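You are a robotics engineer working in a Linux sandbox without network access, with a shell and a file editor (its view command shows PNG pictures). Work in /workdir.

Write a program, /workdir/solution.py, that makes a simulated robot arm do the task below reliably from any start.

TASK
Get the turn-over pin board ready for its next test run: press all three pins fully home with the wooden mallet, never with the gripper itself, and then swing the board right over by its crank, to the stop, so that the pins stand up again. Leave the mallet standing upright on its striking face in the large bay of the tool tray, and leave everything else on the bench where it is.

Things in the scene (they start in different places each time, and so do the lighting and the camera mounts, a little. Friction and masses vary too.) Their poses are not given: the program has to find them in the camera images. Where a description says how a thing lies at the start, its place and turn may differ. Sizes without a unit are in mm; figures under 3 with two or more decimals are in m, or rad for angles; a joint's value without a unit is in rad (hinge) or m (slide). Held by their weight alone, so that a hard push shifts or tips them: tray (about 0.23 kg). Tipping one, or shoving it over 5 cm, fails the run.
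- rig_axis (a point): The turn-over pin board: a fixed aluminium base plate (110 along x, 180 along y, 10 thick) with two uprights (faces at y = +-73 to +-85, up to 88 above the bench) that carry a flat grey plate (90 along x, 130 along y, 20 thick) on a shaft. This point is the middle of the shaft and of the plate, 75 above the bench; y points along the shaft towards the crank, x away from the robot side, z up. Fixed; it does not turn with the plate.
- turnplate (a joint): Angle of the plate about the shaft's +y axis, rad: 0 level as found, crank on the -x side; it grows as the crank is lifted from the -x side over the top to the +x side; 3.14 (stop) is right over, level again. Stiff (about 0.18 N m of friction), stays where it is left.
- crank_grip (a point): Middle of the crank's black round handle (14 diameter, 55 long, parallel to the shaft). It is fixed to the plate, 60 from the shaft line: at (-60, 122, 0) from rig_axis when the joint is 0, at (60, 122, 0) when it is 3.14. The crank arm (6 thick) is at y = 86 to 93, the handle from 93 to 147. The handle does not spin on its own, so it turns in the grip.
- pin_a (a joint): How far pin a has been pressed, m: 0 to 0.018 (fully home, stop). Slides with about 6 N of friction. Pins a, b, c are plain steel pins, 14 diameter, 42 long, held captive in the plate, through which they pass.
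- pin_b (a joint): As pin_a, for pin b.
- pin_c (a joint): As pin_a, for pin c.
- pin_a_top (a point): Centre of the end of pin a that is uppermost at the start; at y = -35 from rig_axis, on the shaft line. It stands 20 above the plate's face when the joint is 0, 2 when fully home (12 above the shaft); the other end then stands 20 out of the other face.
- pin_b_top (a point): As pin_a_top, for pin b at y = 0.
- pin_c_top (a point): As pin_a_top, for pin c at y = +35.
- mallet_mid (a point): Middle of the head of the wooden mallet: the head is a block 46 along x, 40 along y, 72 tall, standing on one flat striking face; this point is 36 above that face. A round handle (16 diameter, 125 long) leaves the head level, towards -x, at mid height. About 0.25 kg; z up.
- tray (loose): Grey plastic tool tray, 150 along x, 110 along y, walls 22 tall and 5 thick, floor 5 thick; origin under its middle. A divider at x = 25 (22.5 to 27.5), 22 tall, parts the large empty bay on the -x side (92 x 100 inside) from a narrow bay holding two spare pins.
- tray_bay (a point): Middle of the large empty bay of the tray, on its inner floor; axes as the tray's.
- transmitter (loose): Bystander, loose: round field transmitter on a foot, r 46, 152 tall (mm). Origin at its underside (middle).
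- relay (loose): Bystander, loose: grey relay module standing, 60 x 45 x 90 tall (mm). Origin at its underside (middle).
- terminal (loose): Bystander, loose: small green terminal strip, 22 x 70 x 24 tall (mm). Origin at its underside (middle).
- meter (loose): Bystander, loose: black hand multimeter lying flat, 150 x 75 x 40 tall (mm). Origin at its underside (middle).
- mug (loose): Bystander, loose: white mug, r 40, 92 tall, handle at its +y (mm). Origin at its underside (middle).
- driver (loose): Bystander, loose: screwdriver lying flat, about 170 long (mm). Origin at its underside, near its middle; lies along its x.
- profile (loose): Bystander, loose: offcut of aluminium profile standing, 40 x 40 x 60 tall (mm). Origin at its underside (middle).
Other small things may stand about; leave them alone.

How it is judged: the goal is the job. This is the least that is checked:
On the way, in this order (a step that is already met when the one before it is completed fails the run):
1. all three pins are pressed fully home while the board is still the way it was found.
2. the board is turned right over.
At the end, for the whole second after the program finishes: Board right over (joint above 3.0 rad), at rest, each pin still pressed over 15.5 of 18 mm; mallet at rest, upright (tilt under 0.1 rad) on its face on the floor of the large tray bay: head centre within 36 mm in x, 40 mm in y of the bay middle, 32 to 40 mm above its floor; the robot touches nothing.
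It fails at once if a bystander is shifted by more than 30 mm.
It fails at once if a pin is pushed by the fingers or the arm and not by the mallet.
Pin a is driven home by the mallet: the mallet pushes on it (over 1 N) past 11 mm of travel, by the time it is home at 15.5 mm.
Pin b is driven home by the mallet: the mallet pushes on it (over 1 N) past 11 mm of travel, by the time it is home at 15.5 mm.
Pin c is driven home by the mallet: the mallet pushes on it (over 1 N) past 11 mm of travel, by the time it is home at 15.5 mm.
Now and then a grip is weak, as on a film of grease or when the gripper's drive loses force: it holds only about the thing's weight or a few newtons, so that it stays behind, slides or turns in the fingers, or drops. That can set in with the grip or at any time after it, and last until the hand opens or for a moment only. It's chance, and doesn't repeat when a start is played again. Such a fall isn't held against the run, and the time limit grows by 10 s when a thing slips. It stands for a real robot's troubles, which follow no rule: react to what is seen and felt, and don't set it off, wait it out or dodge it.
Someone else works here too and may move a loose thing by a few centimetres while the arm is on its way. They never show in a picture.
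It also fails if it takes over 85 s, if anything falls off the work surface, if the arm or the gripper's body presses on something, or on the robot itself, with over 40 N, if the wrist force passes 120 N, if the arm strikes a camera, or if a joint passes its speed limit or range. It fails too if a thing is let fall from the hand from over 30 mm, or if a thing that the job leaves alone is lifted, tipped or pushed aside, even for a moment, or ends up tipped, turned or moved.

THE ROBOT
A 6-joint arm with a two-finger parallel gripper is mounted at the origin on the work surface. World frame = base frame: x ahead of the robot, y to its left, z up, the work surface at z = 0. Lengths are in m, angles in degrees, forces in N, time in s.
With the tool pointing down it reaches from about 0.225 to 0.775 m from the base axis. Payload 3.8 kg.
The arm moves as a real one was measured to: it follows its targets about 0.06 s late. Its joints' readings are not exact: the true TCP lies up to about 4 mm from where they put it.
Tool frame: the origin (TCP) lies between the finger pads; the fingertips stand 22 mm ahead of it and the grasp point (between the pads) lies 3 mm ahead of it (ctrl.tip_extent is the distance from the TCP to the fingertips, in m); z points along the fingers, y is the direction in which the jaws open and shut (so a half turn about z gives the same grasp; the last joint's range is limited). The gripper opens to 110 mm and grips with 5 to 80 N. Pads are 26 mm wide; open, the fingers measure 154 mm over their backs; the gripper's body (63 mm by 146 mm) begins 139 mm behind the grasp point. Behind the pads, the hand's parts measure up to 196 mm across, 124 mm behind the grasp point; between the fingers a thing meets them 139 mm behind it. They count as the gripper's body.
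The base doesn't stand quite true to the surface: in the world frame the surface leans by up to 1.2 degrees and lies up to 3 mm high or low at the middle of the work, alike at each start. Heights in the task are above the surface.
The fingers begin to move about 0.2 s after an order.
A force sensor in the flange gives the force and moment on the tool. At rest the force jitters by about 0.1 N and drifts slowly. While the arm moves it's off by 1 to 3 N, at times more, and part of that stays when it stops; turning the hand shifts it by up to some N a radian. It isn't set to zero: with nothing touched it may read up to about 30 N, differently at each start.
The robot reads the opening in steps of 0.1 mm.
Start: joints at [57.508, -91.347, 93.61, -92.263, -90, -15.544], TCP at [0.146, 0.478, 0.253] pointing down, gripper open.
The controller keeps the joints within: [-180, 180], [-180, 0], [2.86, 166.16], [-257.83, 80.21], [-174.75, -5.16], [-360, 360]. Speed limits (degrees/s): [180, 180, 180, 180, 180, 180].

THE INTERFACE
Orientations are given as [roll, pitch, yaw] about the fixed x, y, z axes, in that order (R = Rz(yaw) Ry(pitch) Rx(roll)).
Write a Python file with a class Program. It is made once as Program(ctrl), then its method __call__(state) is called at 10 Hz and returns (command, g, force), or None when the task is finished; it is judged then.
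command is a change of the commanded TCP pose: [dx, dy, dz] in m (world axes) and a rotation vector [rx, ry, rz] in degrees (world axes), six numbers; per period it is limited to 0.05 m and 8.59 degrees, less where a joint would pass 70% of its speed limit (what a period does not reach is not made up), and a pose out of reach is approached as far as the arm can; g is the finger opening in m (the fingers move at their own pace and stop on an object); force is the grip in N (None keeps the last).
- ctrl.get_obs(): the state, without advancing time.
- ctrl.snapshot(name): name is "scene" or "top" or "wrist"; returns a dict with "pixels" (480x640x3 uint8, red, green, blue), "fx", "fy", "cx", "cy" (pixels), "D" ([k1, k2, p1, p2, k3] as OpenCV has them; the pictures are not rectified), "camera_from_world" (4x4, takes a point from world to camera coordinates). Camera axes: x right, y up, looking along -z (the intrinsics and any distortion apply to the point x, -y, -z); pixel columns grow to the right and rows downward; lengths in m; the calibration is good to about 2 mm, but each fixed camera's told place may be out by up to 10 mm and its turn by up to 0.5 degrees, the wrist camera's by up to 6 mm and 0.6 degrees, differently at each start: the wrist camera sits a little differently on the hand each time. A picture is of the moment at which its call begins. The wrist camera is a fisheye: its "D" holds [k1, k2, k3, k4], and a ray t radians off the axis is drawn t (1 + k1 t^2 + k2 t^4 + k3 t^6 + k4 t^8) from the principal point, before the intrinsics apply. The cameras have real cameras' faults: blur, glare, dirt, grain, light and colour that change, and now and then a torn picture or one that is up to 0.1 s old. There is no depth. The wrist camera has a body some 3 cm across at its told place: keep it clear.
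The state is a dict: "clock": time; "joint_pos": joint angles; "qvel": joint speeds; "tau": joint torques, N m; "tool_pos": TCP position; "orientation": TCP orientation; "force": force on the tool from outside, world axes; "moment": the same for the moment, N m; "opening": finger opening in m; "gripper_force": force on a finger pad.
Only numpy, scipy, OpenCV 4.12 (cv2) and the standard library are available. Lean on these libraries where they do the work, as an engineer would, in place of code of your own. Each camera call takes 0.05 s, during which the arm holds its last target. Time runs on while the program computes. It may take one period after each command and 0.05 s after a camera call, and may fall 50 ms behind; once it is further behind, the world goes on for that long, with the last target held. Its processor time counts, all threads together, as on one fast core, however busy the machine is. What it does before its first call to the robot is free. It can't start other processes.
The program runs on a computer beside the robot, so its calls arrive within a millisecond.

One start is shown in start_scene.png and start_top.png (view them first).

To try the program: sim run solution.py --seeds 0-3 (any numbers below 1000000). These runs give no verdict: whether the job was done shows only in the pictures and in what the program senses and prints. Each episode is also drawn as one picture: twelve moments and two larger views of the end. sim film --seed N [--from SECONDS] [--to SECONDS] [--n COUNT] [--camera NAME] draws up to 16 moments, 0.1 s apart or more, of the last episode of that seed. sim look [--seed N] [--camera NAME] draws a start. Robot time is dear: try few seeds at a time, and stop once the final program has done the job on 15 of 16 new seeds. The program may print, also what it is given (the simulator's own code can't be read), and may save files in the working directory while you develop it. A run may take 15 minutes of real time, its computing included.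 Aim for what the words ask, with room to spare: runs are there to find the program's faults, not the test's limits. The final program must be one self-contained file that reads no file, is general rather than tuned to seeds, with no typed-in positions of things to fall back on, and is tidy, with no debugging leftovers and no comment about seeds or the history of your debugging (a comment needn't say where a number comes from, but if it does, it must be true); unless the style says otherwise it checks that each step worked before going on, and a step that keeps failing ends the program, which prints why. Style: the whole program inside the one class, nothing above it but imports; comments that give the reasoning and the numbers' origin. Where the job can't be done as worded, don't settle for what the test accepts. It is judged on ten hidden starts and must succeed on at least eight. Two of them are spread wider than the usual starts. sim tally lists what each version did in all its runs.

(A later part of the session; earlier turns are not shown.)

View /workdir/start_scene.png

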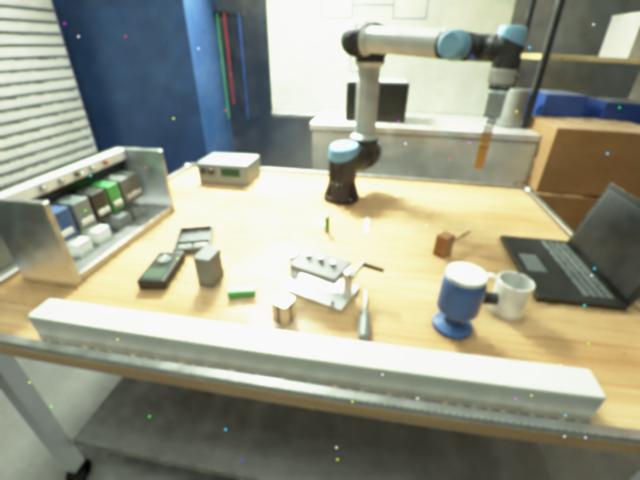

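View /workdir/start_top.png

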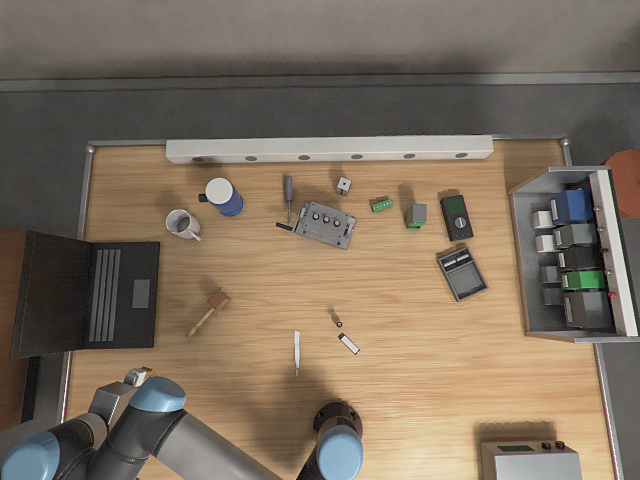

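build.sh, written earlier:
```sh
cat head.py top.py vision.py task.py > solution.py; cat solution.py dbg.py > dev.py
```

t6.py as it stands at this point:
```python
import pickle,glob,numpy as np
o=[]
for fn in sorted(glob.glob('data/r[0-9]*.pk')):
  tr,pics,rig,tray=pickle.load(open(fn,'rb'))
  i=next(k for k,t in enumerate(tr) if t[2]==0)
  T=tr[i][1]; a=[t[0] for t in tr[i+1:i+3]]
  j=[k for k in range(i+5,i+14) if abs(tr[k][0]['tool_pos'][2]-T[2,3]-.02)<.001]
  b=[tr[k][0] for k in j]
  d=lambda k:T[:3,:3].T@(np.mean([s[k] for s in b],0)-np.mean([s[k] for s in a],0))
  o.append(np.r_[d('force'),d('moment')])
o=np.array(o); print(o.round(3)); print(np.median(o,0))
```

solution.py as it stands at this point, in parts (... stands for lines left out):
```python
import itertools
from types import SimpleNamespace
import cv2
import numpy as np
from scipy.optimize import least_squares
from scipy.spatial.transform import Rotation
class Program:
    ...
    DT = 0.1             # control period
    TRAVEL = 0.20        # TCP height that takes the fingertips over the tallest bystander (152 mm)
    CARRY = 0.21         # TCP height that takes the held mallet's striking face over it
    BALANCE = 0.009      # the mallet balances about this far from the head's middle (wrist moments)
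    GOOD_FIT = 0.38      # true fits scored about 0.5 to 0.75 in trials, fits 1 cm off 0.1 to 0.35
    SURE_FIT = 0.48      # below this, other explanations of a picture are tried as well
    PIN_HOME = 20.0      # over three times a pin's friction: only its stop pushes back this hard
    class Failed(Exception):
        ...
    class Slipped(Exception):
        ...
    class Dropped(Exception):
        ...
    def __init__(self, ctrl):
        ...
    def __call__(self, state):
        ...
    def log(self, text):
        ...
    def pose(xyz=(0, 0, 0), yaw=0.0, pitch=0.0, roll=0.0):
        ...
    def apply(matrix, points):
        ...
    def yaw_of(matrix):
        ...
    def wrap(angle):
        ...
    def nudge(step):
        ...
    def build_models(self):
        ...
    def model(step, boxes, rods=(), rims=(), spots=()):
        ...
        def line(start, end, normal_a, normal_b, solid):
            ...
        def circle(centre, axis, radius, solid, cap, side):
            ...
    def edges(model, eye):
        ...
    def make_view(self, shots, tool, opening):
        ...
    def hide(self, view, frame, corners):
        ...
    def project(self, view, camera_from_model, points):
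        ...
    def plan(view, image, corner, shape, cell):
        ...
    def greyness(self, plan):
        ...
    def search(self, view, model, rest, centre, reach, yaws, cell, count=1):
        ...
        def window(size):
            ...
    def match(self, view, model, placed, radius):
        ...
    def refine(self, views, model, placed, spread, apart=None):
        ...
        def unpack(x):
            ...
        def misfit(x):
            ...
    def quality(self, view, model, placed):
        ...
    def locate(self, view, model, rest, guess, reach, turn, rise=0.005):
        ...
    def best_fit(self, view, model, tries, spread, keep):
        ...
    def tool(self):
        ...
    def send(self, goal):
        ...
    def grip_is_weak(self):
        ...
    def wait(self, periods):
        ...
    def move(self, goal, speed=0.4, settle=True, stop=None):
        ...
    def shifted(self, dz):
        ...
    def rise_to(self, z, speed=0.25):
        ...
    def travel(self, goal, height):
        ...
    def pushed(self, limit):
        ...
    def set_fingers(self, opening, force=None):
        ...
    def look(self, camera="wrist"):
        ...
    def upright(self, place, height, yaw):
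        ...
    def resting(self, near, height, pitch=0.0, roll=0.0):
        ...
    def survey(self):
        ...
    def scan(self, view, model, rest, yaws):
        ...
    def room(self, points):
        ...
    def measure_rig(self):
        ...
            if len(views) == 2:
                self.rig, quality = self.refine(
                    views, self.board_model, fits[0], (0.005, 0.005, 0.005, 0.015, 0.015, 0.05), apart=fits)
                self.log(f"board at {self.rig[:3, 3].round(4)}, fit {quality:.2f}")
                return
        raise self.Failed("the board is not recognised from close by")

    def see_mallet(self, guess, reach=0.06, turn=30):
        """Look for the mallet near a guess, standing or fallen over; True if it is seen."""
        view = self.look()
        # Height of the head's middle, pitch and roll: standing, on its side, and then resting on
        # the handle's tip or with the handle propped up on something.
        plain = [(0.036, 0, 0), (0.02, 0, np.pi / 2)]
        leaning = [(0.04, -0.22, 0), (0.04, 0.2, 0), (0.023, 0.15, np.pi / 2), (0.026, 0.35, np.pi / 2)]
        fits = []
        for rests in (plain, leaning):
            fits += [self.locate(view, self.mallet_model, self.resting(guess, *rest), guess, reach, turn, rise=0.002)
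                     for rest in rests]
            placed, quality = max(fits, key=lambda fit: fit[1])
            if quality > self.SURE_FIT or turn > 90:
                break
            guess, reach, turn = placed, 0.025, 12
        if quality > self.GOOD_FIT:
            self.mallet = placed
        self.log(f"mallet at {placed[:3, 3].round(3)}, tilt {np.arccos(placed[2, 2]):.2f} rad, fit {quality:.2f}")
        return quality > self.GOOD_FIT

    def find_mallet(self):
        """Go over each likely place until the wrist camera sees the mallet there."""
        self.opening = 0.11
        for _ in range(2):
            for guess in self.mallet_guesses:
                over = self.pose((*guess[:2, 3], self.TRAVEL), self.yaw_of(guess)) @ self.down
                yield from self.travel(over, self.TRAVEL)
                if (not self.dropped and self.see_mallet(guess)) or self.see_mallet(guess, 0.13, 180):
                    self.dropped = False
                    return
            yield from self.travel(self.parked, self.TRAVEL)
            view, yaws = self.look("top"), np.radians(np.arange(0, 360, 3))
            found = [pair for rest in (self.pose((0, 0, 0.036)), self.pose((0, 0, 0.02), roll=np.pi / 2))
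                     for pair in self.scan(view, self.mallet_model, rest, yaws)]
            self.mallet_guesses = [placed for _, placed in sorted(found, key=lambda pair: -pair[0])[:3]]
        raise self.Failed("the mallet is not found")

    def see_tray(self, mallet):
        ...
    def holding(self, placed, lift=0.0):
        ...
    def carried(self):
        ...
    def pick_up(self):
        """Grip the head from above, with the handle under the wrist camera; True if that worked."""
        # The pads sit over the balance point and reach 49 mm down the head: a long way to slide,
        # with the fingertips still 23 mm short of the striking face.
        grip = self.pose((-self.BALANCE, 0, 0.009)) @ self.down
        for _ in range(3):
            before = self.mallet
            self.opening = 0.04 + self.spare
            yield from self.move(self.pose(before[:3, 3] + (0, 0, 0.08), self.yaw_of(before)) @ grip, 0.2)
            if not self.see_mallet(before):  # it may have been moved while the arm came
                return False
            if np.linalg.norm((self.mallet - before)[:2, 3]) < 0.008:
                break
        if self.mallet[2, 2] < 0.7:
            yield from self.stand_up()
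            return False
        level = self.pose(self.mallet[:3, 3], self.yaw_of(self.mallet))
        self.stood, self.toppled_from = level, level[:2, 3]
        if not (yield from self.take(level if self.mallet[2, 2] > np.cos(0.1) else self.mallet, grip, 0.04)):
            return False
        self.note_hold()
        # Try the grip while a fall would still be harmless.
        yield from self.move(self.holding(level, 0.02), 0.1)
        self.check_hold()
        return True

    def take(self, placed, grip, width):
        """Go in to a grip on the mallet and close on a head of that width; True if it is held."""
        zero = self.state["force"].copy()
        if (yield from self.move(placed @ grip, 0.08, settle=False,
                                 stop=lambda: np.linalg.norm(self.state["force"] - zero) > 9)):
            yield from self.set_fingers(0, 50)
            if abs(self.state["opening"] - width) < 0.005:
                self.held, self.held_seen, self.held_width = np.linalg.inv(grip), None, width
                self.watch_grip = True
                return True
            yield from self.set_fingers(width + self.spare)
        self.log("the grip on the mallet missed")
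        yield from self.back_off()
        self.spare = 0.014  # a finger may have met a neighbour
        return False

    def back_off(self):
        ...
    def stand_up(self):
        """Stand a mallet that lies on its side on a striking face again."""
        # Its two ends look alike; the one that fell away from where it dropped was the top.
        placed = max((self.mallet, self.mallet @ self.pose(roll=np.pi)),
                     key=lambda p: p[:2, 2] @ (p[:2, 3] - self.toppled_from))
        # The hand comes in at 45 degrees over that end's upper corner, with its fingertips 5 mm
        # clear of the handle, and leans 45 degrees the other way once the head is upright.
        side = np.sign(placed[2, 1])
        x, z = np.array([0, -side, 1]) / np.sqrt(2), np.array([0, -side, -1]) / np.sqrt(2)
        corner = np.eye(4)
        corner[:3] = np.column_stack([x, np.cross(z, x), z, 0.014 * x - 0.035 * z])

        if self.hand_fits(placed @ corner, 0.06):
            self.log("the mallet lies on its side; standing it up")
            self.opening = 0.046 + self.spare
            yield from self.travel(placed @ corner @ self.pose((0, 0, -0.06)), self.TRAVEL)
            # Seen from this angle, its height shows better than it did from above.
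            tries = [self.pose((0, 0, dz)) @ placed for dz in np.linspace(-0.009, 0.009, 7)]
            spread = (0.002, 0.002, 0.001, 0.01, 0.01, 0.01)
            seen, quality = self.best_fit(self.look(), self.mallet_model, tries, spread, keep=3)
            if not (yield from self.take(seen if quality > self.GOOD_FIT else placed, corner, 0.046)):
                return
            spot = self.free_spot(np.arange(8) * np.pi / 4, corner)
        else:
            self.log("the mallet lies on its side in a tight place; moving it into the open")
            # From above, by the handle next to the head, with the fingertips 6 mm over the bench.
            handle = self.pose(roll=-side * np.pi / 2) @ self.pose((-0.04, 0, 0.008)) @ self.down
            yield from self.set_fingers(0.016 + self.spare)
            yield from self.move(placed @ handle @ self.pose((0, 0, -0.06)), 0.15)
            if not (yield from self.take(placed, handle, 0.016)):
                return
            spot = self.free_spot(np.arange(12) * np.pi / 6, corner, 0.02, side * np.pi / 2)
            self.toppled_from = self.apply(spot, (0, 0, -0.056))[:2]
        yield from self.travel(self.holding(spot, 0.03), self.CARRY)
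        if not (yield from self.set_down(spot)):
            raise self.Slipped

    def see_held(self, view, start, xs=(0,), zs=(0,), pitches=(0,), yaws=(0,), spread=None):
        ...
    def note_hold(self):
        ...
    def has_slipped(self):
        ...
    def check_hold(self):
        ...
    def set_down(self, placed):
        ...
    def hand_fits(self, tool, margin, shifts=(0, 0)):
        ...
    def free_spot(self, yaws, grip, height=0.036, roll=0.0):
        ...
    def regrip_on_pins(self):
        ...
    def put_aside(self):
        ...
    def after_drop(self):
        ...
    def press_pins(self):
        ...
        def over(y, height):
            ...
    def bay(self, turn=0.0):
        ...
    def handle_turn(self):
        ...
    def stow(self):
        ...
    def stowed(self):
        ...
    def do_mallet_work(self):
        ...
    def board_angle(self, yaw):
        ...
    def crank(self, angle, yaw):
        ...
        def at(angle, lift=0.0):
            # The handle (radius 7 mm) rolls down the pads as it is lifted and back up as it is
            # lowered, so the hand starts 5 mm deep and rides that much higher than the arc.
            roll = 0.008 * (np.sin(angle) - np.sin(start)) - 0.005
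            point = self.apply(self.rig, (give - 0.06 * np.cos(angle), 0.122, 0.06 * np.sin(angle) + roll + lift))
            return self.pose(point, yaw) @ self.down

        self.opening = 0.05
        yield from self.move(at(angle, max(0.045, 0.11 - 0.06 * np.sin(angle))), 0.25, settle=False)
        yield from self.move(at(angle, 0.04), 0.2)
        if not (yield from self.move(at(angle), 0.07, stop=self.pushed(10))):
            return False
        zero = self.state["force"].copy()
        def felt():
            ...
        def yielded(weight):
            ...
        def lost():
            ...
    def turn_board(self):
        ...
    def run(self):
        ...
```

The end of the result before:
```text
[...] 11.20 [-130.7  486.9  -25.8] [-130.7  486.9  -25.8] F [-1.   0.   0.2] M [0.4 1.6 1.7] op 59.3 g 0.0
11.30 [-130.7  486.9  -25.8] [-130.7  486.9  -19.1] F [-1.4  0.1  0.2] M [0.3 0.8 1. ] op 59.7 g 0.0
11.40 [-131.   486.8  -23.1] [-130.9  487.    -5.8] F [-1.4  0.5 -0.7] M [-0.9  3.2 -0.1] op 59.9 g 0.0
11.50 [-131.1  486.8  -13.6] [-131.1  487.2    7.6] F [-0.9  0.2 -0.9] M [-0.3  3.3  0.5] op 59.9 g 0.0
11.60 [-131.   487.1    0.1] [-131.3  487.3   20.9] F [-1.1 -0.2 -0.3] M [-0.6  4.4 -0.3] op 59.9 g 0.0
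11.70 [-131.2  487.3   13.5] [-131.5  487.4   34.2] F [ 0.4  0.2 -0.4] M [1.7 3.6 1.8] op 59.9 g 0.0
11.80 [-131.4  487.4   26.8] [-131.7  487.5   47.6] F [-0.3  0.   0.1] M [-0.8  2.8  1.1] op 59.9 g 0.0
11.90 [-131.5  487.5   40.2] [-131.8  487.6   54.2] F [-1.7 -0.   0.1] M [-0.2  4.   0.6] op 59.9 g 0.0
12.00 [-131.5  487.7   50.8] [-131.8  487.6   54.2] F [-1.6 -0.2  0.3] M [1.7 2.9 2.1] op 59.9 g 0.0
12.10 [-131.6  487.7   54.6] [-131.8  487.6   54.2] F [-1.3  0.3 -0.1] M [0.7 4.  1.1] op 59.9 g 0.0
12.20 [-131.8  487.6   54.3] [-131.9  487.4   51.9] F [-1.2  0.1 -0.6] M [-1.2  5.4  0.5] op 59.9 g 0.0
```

```bash
cd /workdir; sim film --seed 9 --from 12.6 --to 18 --n 8 --camera wrist
```

View /workdir/pics/part_4_9.png

```text
picture: /workdir/pics/part_4_9.png
```

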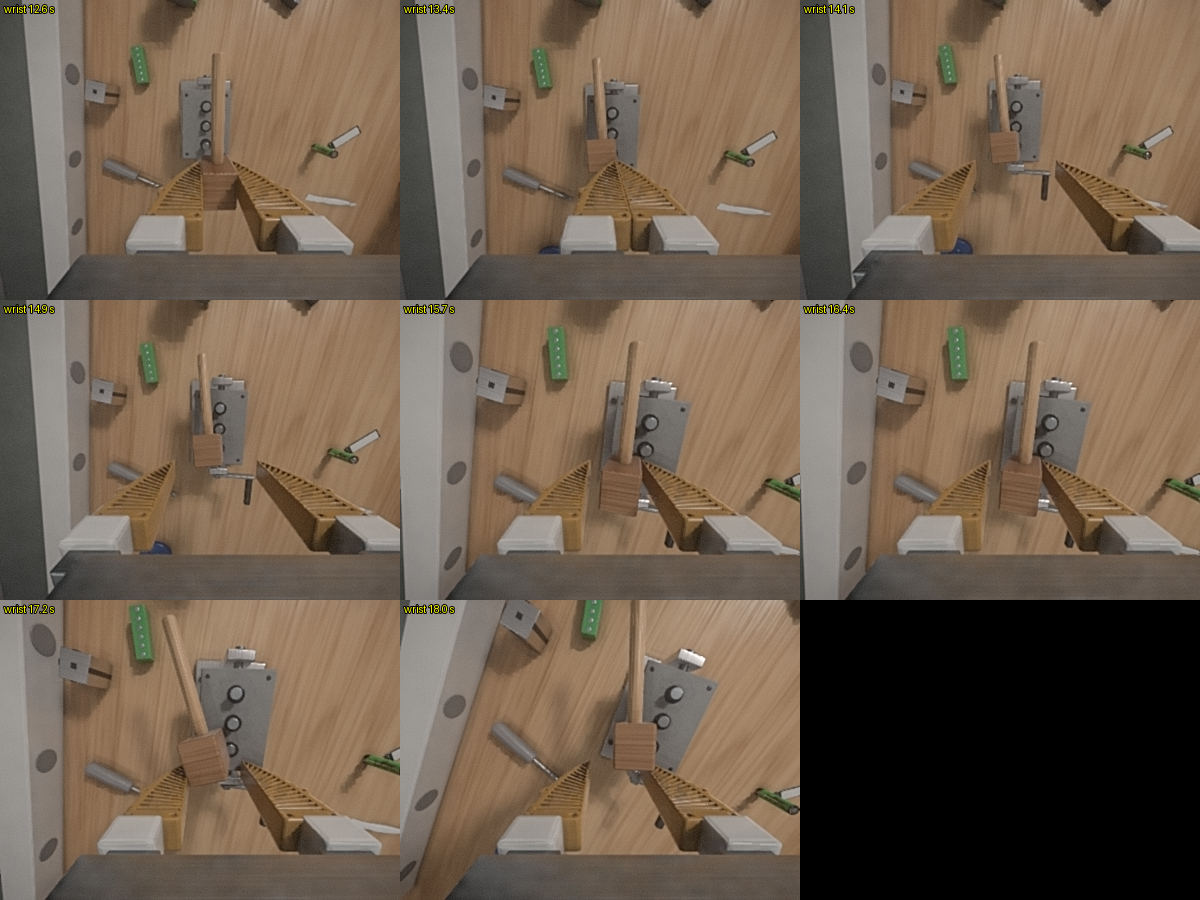

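```bash
cd /workdir; python3 - <<'E'
s=open('task.py').read()
a=s.index("    def see_mallet("); b=s.index("    def find_mallet")
s=s[:a]+'''    def over_rig(self, placed):
        x, y, _ = self.apply(np.linalg.inv(self.rig), placed[:3, 3])
        return abs(x) < 0.06 and abs(y) < 0.09

    def see_mallet(self, guess, reach=0.06, turn=30):
        """Look for the mallet near a guess, standing or fallen over; True if it is seen."""
        view = self.look()
        # Height of the head's middle, pitch and roll: standing or on its side, on the bench or
        # on the rig's plate or pins; failing that, resting on the handle's tip or propped up by it.
        plain = [(0.036, 0, 0), (0.02, 0, np.pi / 2)]
        if np.linalg.norm((guess - self.rig)[:2, 3]) < reach + 0.08:
            plain += [(height + top, pitch, roll) for height, pitch, roll in plain for top in (0.085, 0.105)]
        leaning = [(0.04, -0.22, 0), (0.04, 0.2, 0), (0.023, 0.15, np.pi / 2), (0.026, 0.35, np.pi / 2)]
        placed, quality = guess, 0.0
        for rests in (plain, leaning):
            for rest in rests:
                fit = self.locate(view, self.mallet_model, self.resting(guess, *rest), guess, reach, turn, rise=0.002)
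                if fit[1] > quality and self.over_rig(fit[0]) == (rest[0] > 0.08):
                    placed, quality = fit
            if quality > self.SURE_FIT or turn > 90:
                break
            guess, reach, turn = placed, 0.025, 12
        if quality > self.GOOD_FIT:
            self.mallet = placed
        self.log(f"mallet at {placed[:3, 3].round(3)}, tilt {np.arccos(placed[2, 2]):.2f} rad, fit {quality:.2f}")
        return quality > self.GOOD_FIT

'''+s[b:]
s=s.replace("""                over = self.pose((*guess[:2, 3], self.TRAVEL), self.yaw_of(guess)) @ self.down
                yield from self.travel(over, self.TRAVEL)
""","""                height = self.TRAVEL + 0.05 * self.dropped  # a fallen mallet may have bounced away
                yield from self.travel(self.pose((*guess[:2, 3], height), self.yaw_of(guess)) @ self.down, height)
""")
s=s.replace("""        self.stood, self.toppled_from = level, level[:2, 3]
""","""        self.toppled_from = level[:2, 3]
        if self.over_rig(level):  # fallen onto the rig: keep the fingertips well above the pins
            grip = self.pose((0, 0, 0.012)) @ grip
        else:
            self.stood = level
""")
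a=s.index("        zero = self.state[\"force\"].copy()\n        if (yield from self.move(placed @ grip"); b=s.index("            yield from self.set_fingers(0, 50)")
s=s[:a]+'''        goal, zero = placed @ grip, self.state["force"].copy()

        def touching():
            return np.linalg.norm(self.state["force"] - zero) > 9

        if (yield from self.move(goal @ self.pose((0, 0, -0.012)), 0.08, settle=False, stop=touching)):
            yield from self.move(goal, 0.03, settle=False, stop=touching)
        yield from self.wait(1)
        if touching():  # ease off; if the fingertips only grazed the bench, the grip is still good
            yield from self.move(self.tool() @ self.pose((0, 0, -0.002)), 0.05, settle=False)
        if np.linalg.norm((self.target - goal)[:3, 3]) < 0.007:
            grip = np.linalg.inv(placed) @ self.target
'''+s[b:]
s=s.replace("fingertips 6 mm over the bench","fingertips 9 mm over the bench").replace("(-0.04, 0, 0.008)","(-0.04, 0, 0.011)")
open('task.py','w').write(s)
E
sh build.sh
cat > t8.py <<'E'
import pickle,glob,numpy as np
exec(open('solution.py').read())
rng=np.random.default_rng(0); Q=[]
for fn in sorted(glob.glob('data/r[0-9]*.pk')):
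  tr,pics,rig,tray=pickle.load(open(fn,'rb')); p=Program(None); p.rig=rig; p.state={'clock':0}
  for t,s,tl,op,me,held in pics[1:3]+pics[-1:]:
    if held is not None: continue
    p.mount_error=me; v=p.make_view([s]*3,tl,op); p.look=lambda:v; o=[]; p.log=o.append
    for k in range(2):
        g=tl@p.pose((rng.uniform(-.12,-.03),rng.uniform(-.18,.18),0)); g=p.pose((*g[:2,3],.03),rng.uniform(0,7))
        p.see_mallet(g); Q.append((float(o[-1][-4:]),fn,round(t,1),o[-1]))
Q.sort(reverse=True); print(len(Q)); [print(q) for q in Q[:14]]
E
python3 t8.py
```

```text
86
(0.49, 'data/r321954.pk', 2.9, 'mallet at [0.523 0.123 0.012], tilt 1.57 rad, fit 0.49')
(0.47, 'data/r370493.pk', 3.0, 'mallet at [0.527 0.072 0.033], tilt 0.02 rad, fit 0.47')
(0.44, 'data/r345027.pk', 5.0, 'mallet at [ 0.761 -0.042  0.018], tilt 1.57 rad, fit 0.44')
(0.42, 'data/r220667.pk', 3.0, 'mallet at [0.547 0.147 0.021], tilt 1.57 rad, fit 0.42')
(0.42, 'data/r134109.pk', 43.6, 'mallet at [0.567 0.211 0.039], tilt 0.22 rad, fit 0.42')
(0.41, 'data/r302130.pk', 5.1, 'mallet at [0.673 0.089 0.031], tilt 0.01 rad, fit 0.41')
(0.41, 'data/r237827.pk', 2.6, 'mallet at [0.49  0.233 0.024], tilt 1.57 rad, fit 0.41')
(0.4, 'data/r432595.pk', 2.9, 'mallet at [0.471 0.137 0.033], tilt 0.01 rad, fit 0.40')
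(0.4, 'data/r395500.pk', 76.9, 'mallet at [0.434 0.183 0.015], tilt 1.57 rad, fit 0.40')
(0.39, 'data/r432595.pk', 4.8, 'mallet at [0.49  0.08  0.032], tilt 0.03 rad, fit 0.39')
(0.39, 'data/r370493.pk', 3.0, 'mallet at [0.509 0.068 0.033], tilt 0.02 rad, fit 0.39')
(0.39, 'data/r133365.pk', 47.9, 'mallet at [0.68  0.069 0.027], tilt 0.02 rad, fit 0.39')
(0.38, 'data/r302130.pk', 3.2, 'mallet at [0.494 0.128 0.037], tilt 0.20 rad, fit 0.38')
(0.38, 'data/r220667.pk', 45.6, 'mallet at [ 0.492 -0.348  0.039], tilt 0.23 rad, fit 0.38')
```

```bash
cd /workdir; cat > t9.py <<'E'
import pickle,glob,numpy as np,re
exec(open('solution.py').read())
rng=np.random.default_rng(0); Q=[];TR=[]
def col(p,v,T):
    pts=np.array(list(itertools.product((-.015,0,.015),(-.012,0,.012),(-.025,0,.025))))
    u=p.project(v,v.camera@T,pts).astype(np.float32); h=cv2.remap(v.image,u[None],None,cv2.INTER_LINEAR)[0]
    bg=np.median(v.image[:250:4,::4].reshape(-1,3),0)
    return np.round([np.percentile(h[:,1],25)-bg[1],np.median(h[:,1])-bg[1],bg[1]],2)
for fn in sorted(glob.glob('data/r[0-9]*.pk')):
  tr,pics,rig,tray=pickle.load(open(fn,'rb')); p=Program(None); p.rig=rig; p.state={'clock':0}
  for i,(t,s,tl,op,me,held) in enumerate(pics):
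    if held is not None or i==0: continue
    p.mount_error=me; v=p.make_view([s]*3,tl,op); p.look=lambda:v; o=[]; p.log=o.append
    if i in (1,2,len(pics)-1):
      for k in range(2):
        g=tl@p.pose((rng.uniform(-.12,-.03),rng.uniform(-.18,.18),0)); g=p.pose((*g[:2,3],.03),rng.uniform(0,7))
        if p.see_mallet(g): print('false',o[-1],col(p,v,p.mallet))
    elif not p.over_rig(tl) and tl[2,2]<-.95:
        if p.see_mallet(p.pose((*tl[:2,3],.03),p.yaw_of(tl))): TR.append([float(o[-1][-4:]),*col(p,v,p.mallet),int(fn[6:12]),t])
np.set_printoptions(suppress=True,linewidth=200)
TR=np.array(TR); print(len(TR)); print(TR[TR[:,1].argsort()][:25]); print(TR[TR[:,0].argsort()][:25])
E
python3 t9.py
```

```text
false mallet at [0.68  0.069 0.027], tilt 0.02 rad, fit 0.39 [-0.01  0.04  0.37]
false mallet at [0.567 0.211 0.039], tilt 0.22 rad, fit 0.42 [-0.28  0.02  0.35]
false mallet at [0.547 0.147 0.021], tilt 1.57 rad, fit 0.42 [-0.06 -0.02  0.34]
false mallet at [ 0.492 -0.348  0.039], tilt 0.23 rad, fit 0.38 [-0.11 -0.04  0.35]
false mallet at [0.49  0.233 0.024], tilt 1.57 rad, fit 0.41 [-0.01 -0.    0.26]
false mallet at [0.673 0.089 0.031], tilt 0.01 rad, fit 0.41 [-0.04 -0.02  0.34]
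false mallet at [0.523 0.123 0.012], tilt 1.57 rad, fit 0.49 [0.02 0.02 0.29]
false mallet at [ 0.761 -0.042  0.018], tilt 1.57 rad, fit 0.44 [0.   0.01 0.38]
false mallet at [0.509 0.068 0.033], tilt 0.02 rad, fit 0.39 [0.31 0.32 0.12]
false mallet at [0.527 0.072 0.033], tilt 0.02 rad, fit 0.47 [0.31 0.32 0.12]
false mallet at [0.434 0.183 0.015], tilt 1.57 rad, fit 0.40 [-0.02  0.    0.45]
false mallet at [0.471 0.137 0.033], tilt 0.01 rad, fit 0.40 [0.08 0.09 0.34]
false mallet at [0.49  0.08  0.032], tilt 0.03 rad, fit 0.39 [-0.42 -0.05  0.45]
93
[[     0.62            0.07            0.12            0.40000001 220667.             12.5167    ]
 [     0.52            0.1             0.12            0.27000001 360115.              6.425     ]
 [     0.55            0.11            0.14            0.28       360115.              7.5083    ]
 [     0.56            0.11            0.14            0.44999999 193568.             12.9917    ]
 [     0.63            0.12            0.19            0.41       220667.             40.8917    ]
 [     0.47            0.14            0.17            0.23999999 360115.             17.05      ]
 [     0.47            0.14            0.16            0.23999999 360115.             16.        ]
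 [     0.61            0.14            0.2             0.41       220667.             39.8667    ]
 [     0.58            0.15000001      0.18000001      0.44999999 193568.              7.5       ]
 [     0.49            0.16            0.17            0.         221060.              6.275     ]
 [     0.69            0.16            0.18000001      0.49000001 302130.             17.575     ]
 [     0.66            0.16            0.19            0.47       302130.             25.875     ]
 [     0.6             0.16            0.17            0.44       321182.              7.8083    ]
 [     0.59            0.17            0.2             0.49000001 302130.             41.2583    ]
 [     0.65            0.17            0.18000001      0.47999999 302130.             26.6333    ]
 [     0.62            0.17            0.23999999      0.36000001 220667.             21.7167    ]
 [     0.61            0.17            0.20999999      0.41       321182.             29.9667    ]
 [     0.62            0.18000001      0.25            0.34999999 220667.             41.5417    ]
 [     0.64            0.18000001      0.25            0.34999999 220667.             35.1333    ]
 [     0.61            0.18000001      0.25999999      0.34999999 220667.             37.0417    ]
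 [     0.6             0.18000001      0.25            0.34999999 220667.             33.125     ]
 [     0.67            0.18000001      0.2             0.38       282260.              7.95      ]
 [     0.61            0.18000001      0.22            0.51999998 302130.              8.2917    ]
 [     0.62            0.18000001      0.23999999      0.36000001 220667.             24.125     ]
 [     0.62            0.18000001      0.25            0.34999999 220667.             24.75      ]]
[[     0.47            0.14            0.16            0.23999999 360115.             16.        ]
 [     0.47            0.14            0.17            0.23999999 360115.             17.05      ]
 [     0.47            0.31            0.34999999      0.34999999 321954.              7.6667    ]
 [     0.49            0.43000001      0.5             0.06       221060.              7.275     ]
 [     0.49            0.23999999      0.25            0.44999999 395500.             40.7833    ]
 [     0.49            0.16            0.17            0.         221060.              6.275     ]
 [     0.5             0.28            0.30000001      0.23       153758.              6.9       ]
 [     0.5             0.30000001      0.34999999      0.34       321954.              6.55      ]
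 [     0.52            0.23            0.27000001      0.36000001 321954.             15.4417    ]
 [     0.52            0.23999999      0.25999999      0.44999999 395500.             41.8333    ]
 [     0.52            0.1             0.12            0.27000001 360115.              6.425     ]
 [     0.53            0.19            0.20999999      0.40000001 370493.              7.5583    ]
 [     0.53            0.38999999      0.40000001      0.14       321182.              6.8       ]
 [     0.53            0.33000001      0.34999999      0.23999999 153758.             12.2       ]
 [     0.54            0.33000001      0.34            0.23999999 153758.             12.9417    ]
 [     0.54            0.30000001      0.34            0.34       321954.             29.6167    ]
 [     0.55            0.28999999      0.31            0.27000001 153758.              7.9583    ]
 [     0.55            0.25999999      0.28            0.30000001 153758.             28.6833    ]
 [     0.55            0.11            0.14            0.28       360115.              7.5083    ]
 [     0.55            0.20999999      0.23            0.40000001 134109.              7.0083    ]
 [     0.55            0.23999999      0.25999999      0.40000001 321954.             28.5333    ]
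 [     0.55            0.20999999      0.22            0.41999999 370493.              6.6083    ]
 [     0.56            0.20999999      0.25            0.31999999 220667.              6.4583    ]
 [     0.56            0.23999999      0.25999999      0.34999999 321954.             13.7667    ]
 [     0.56            0.20999999      0.23            0.36000001 220667.              7.5833    ]]
```

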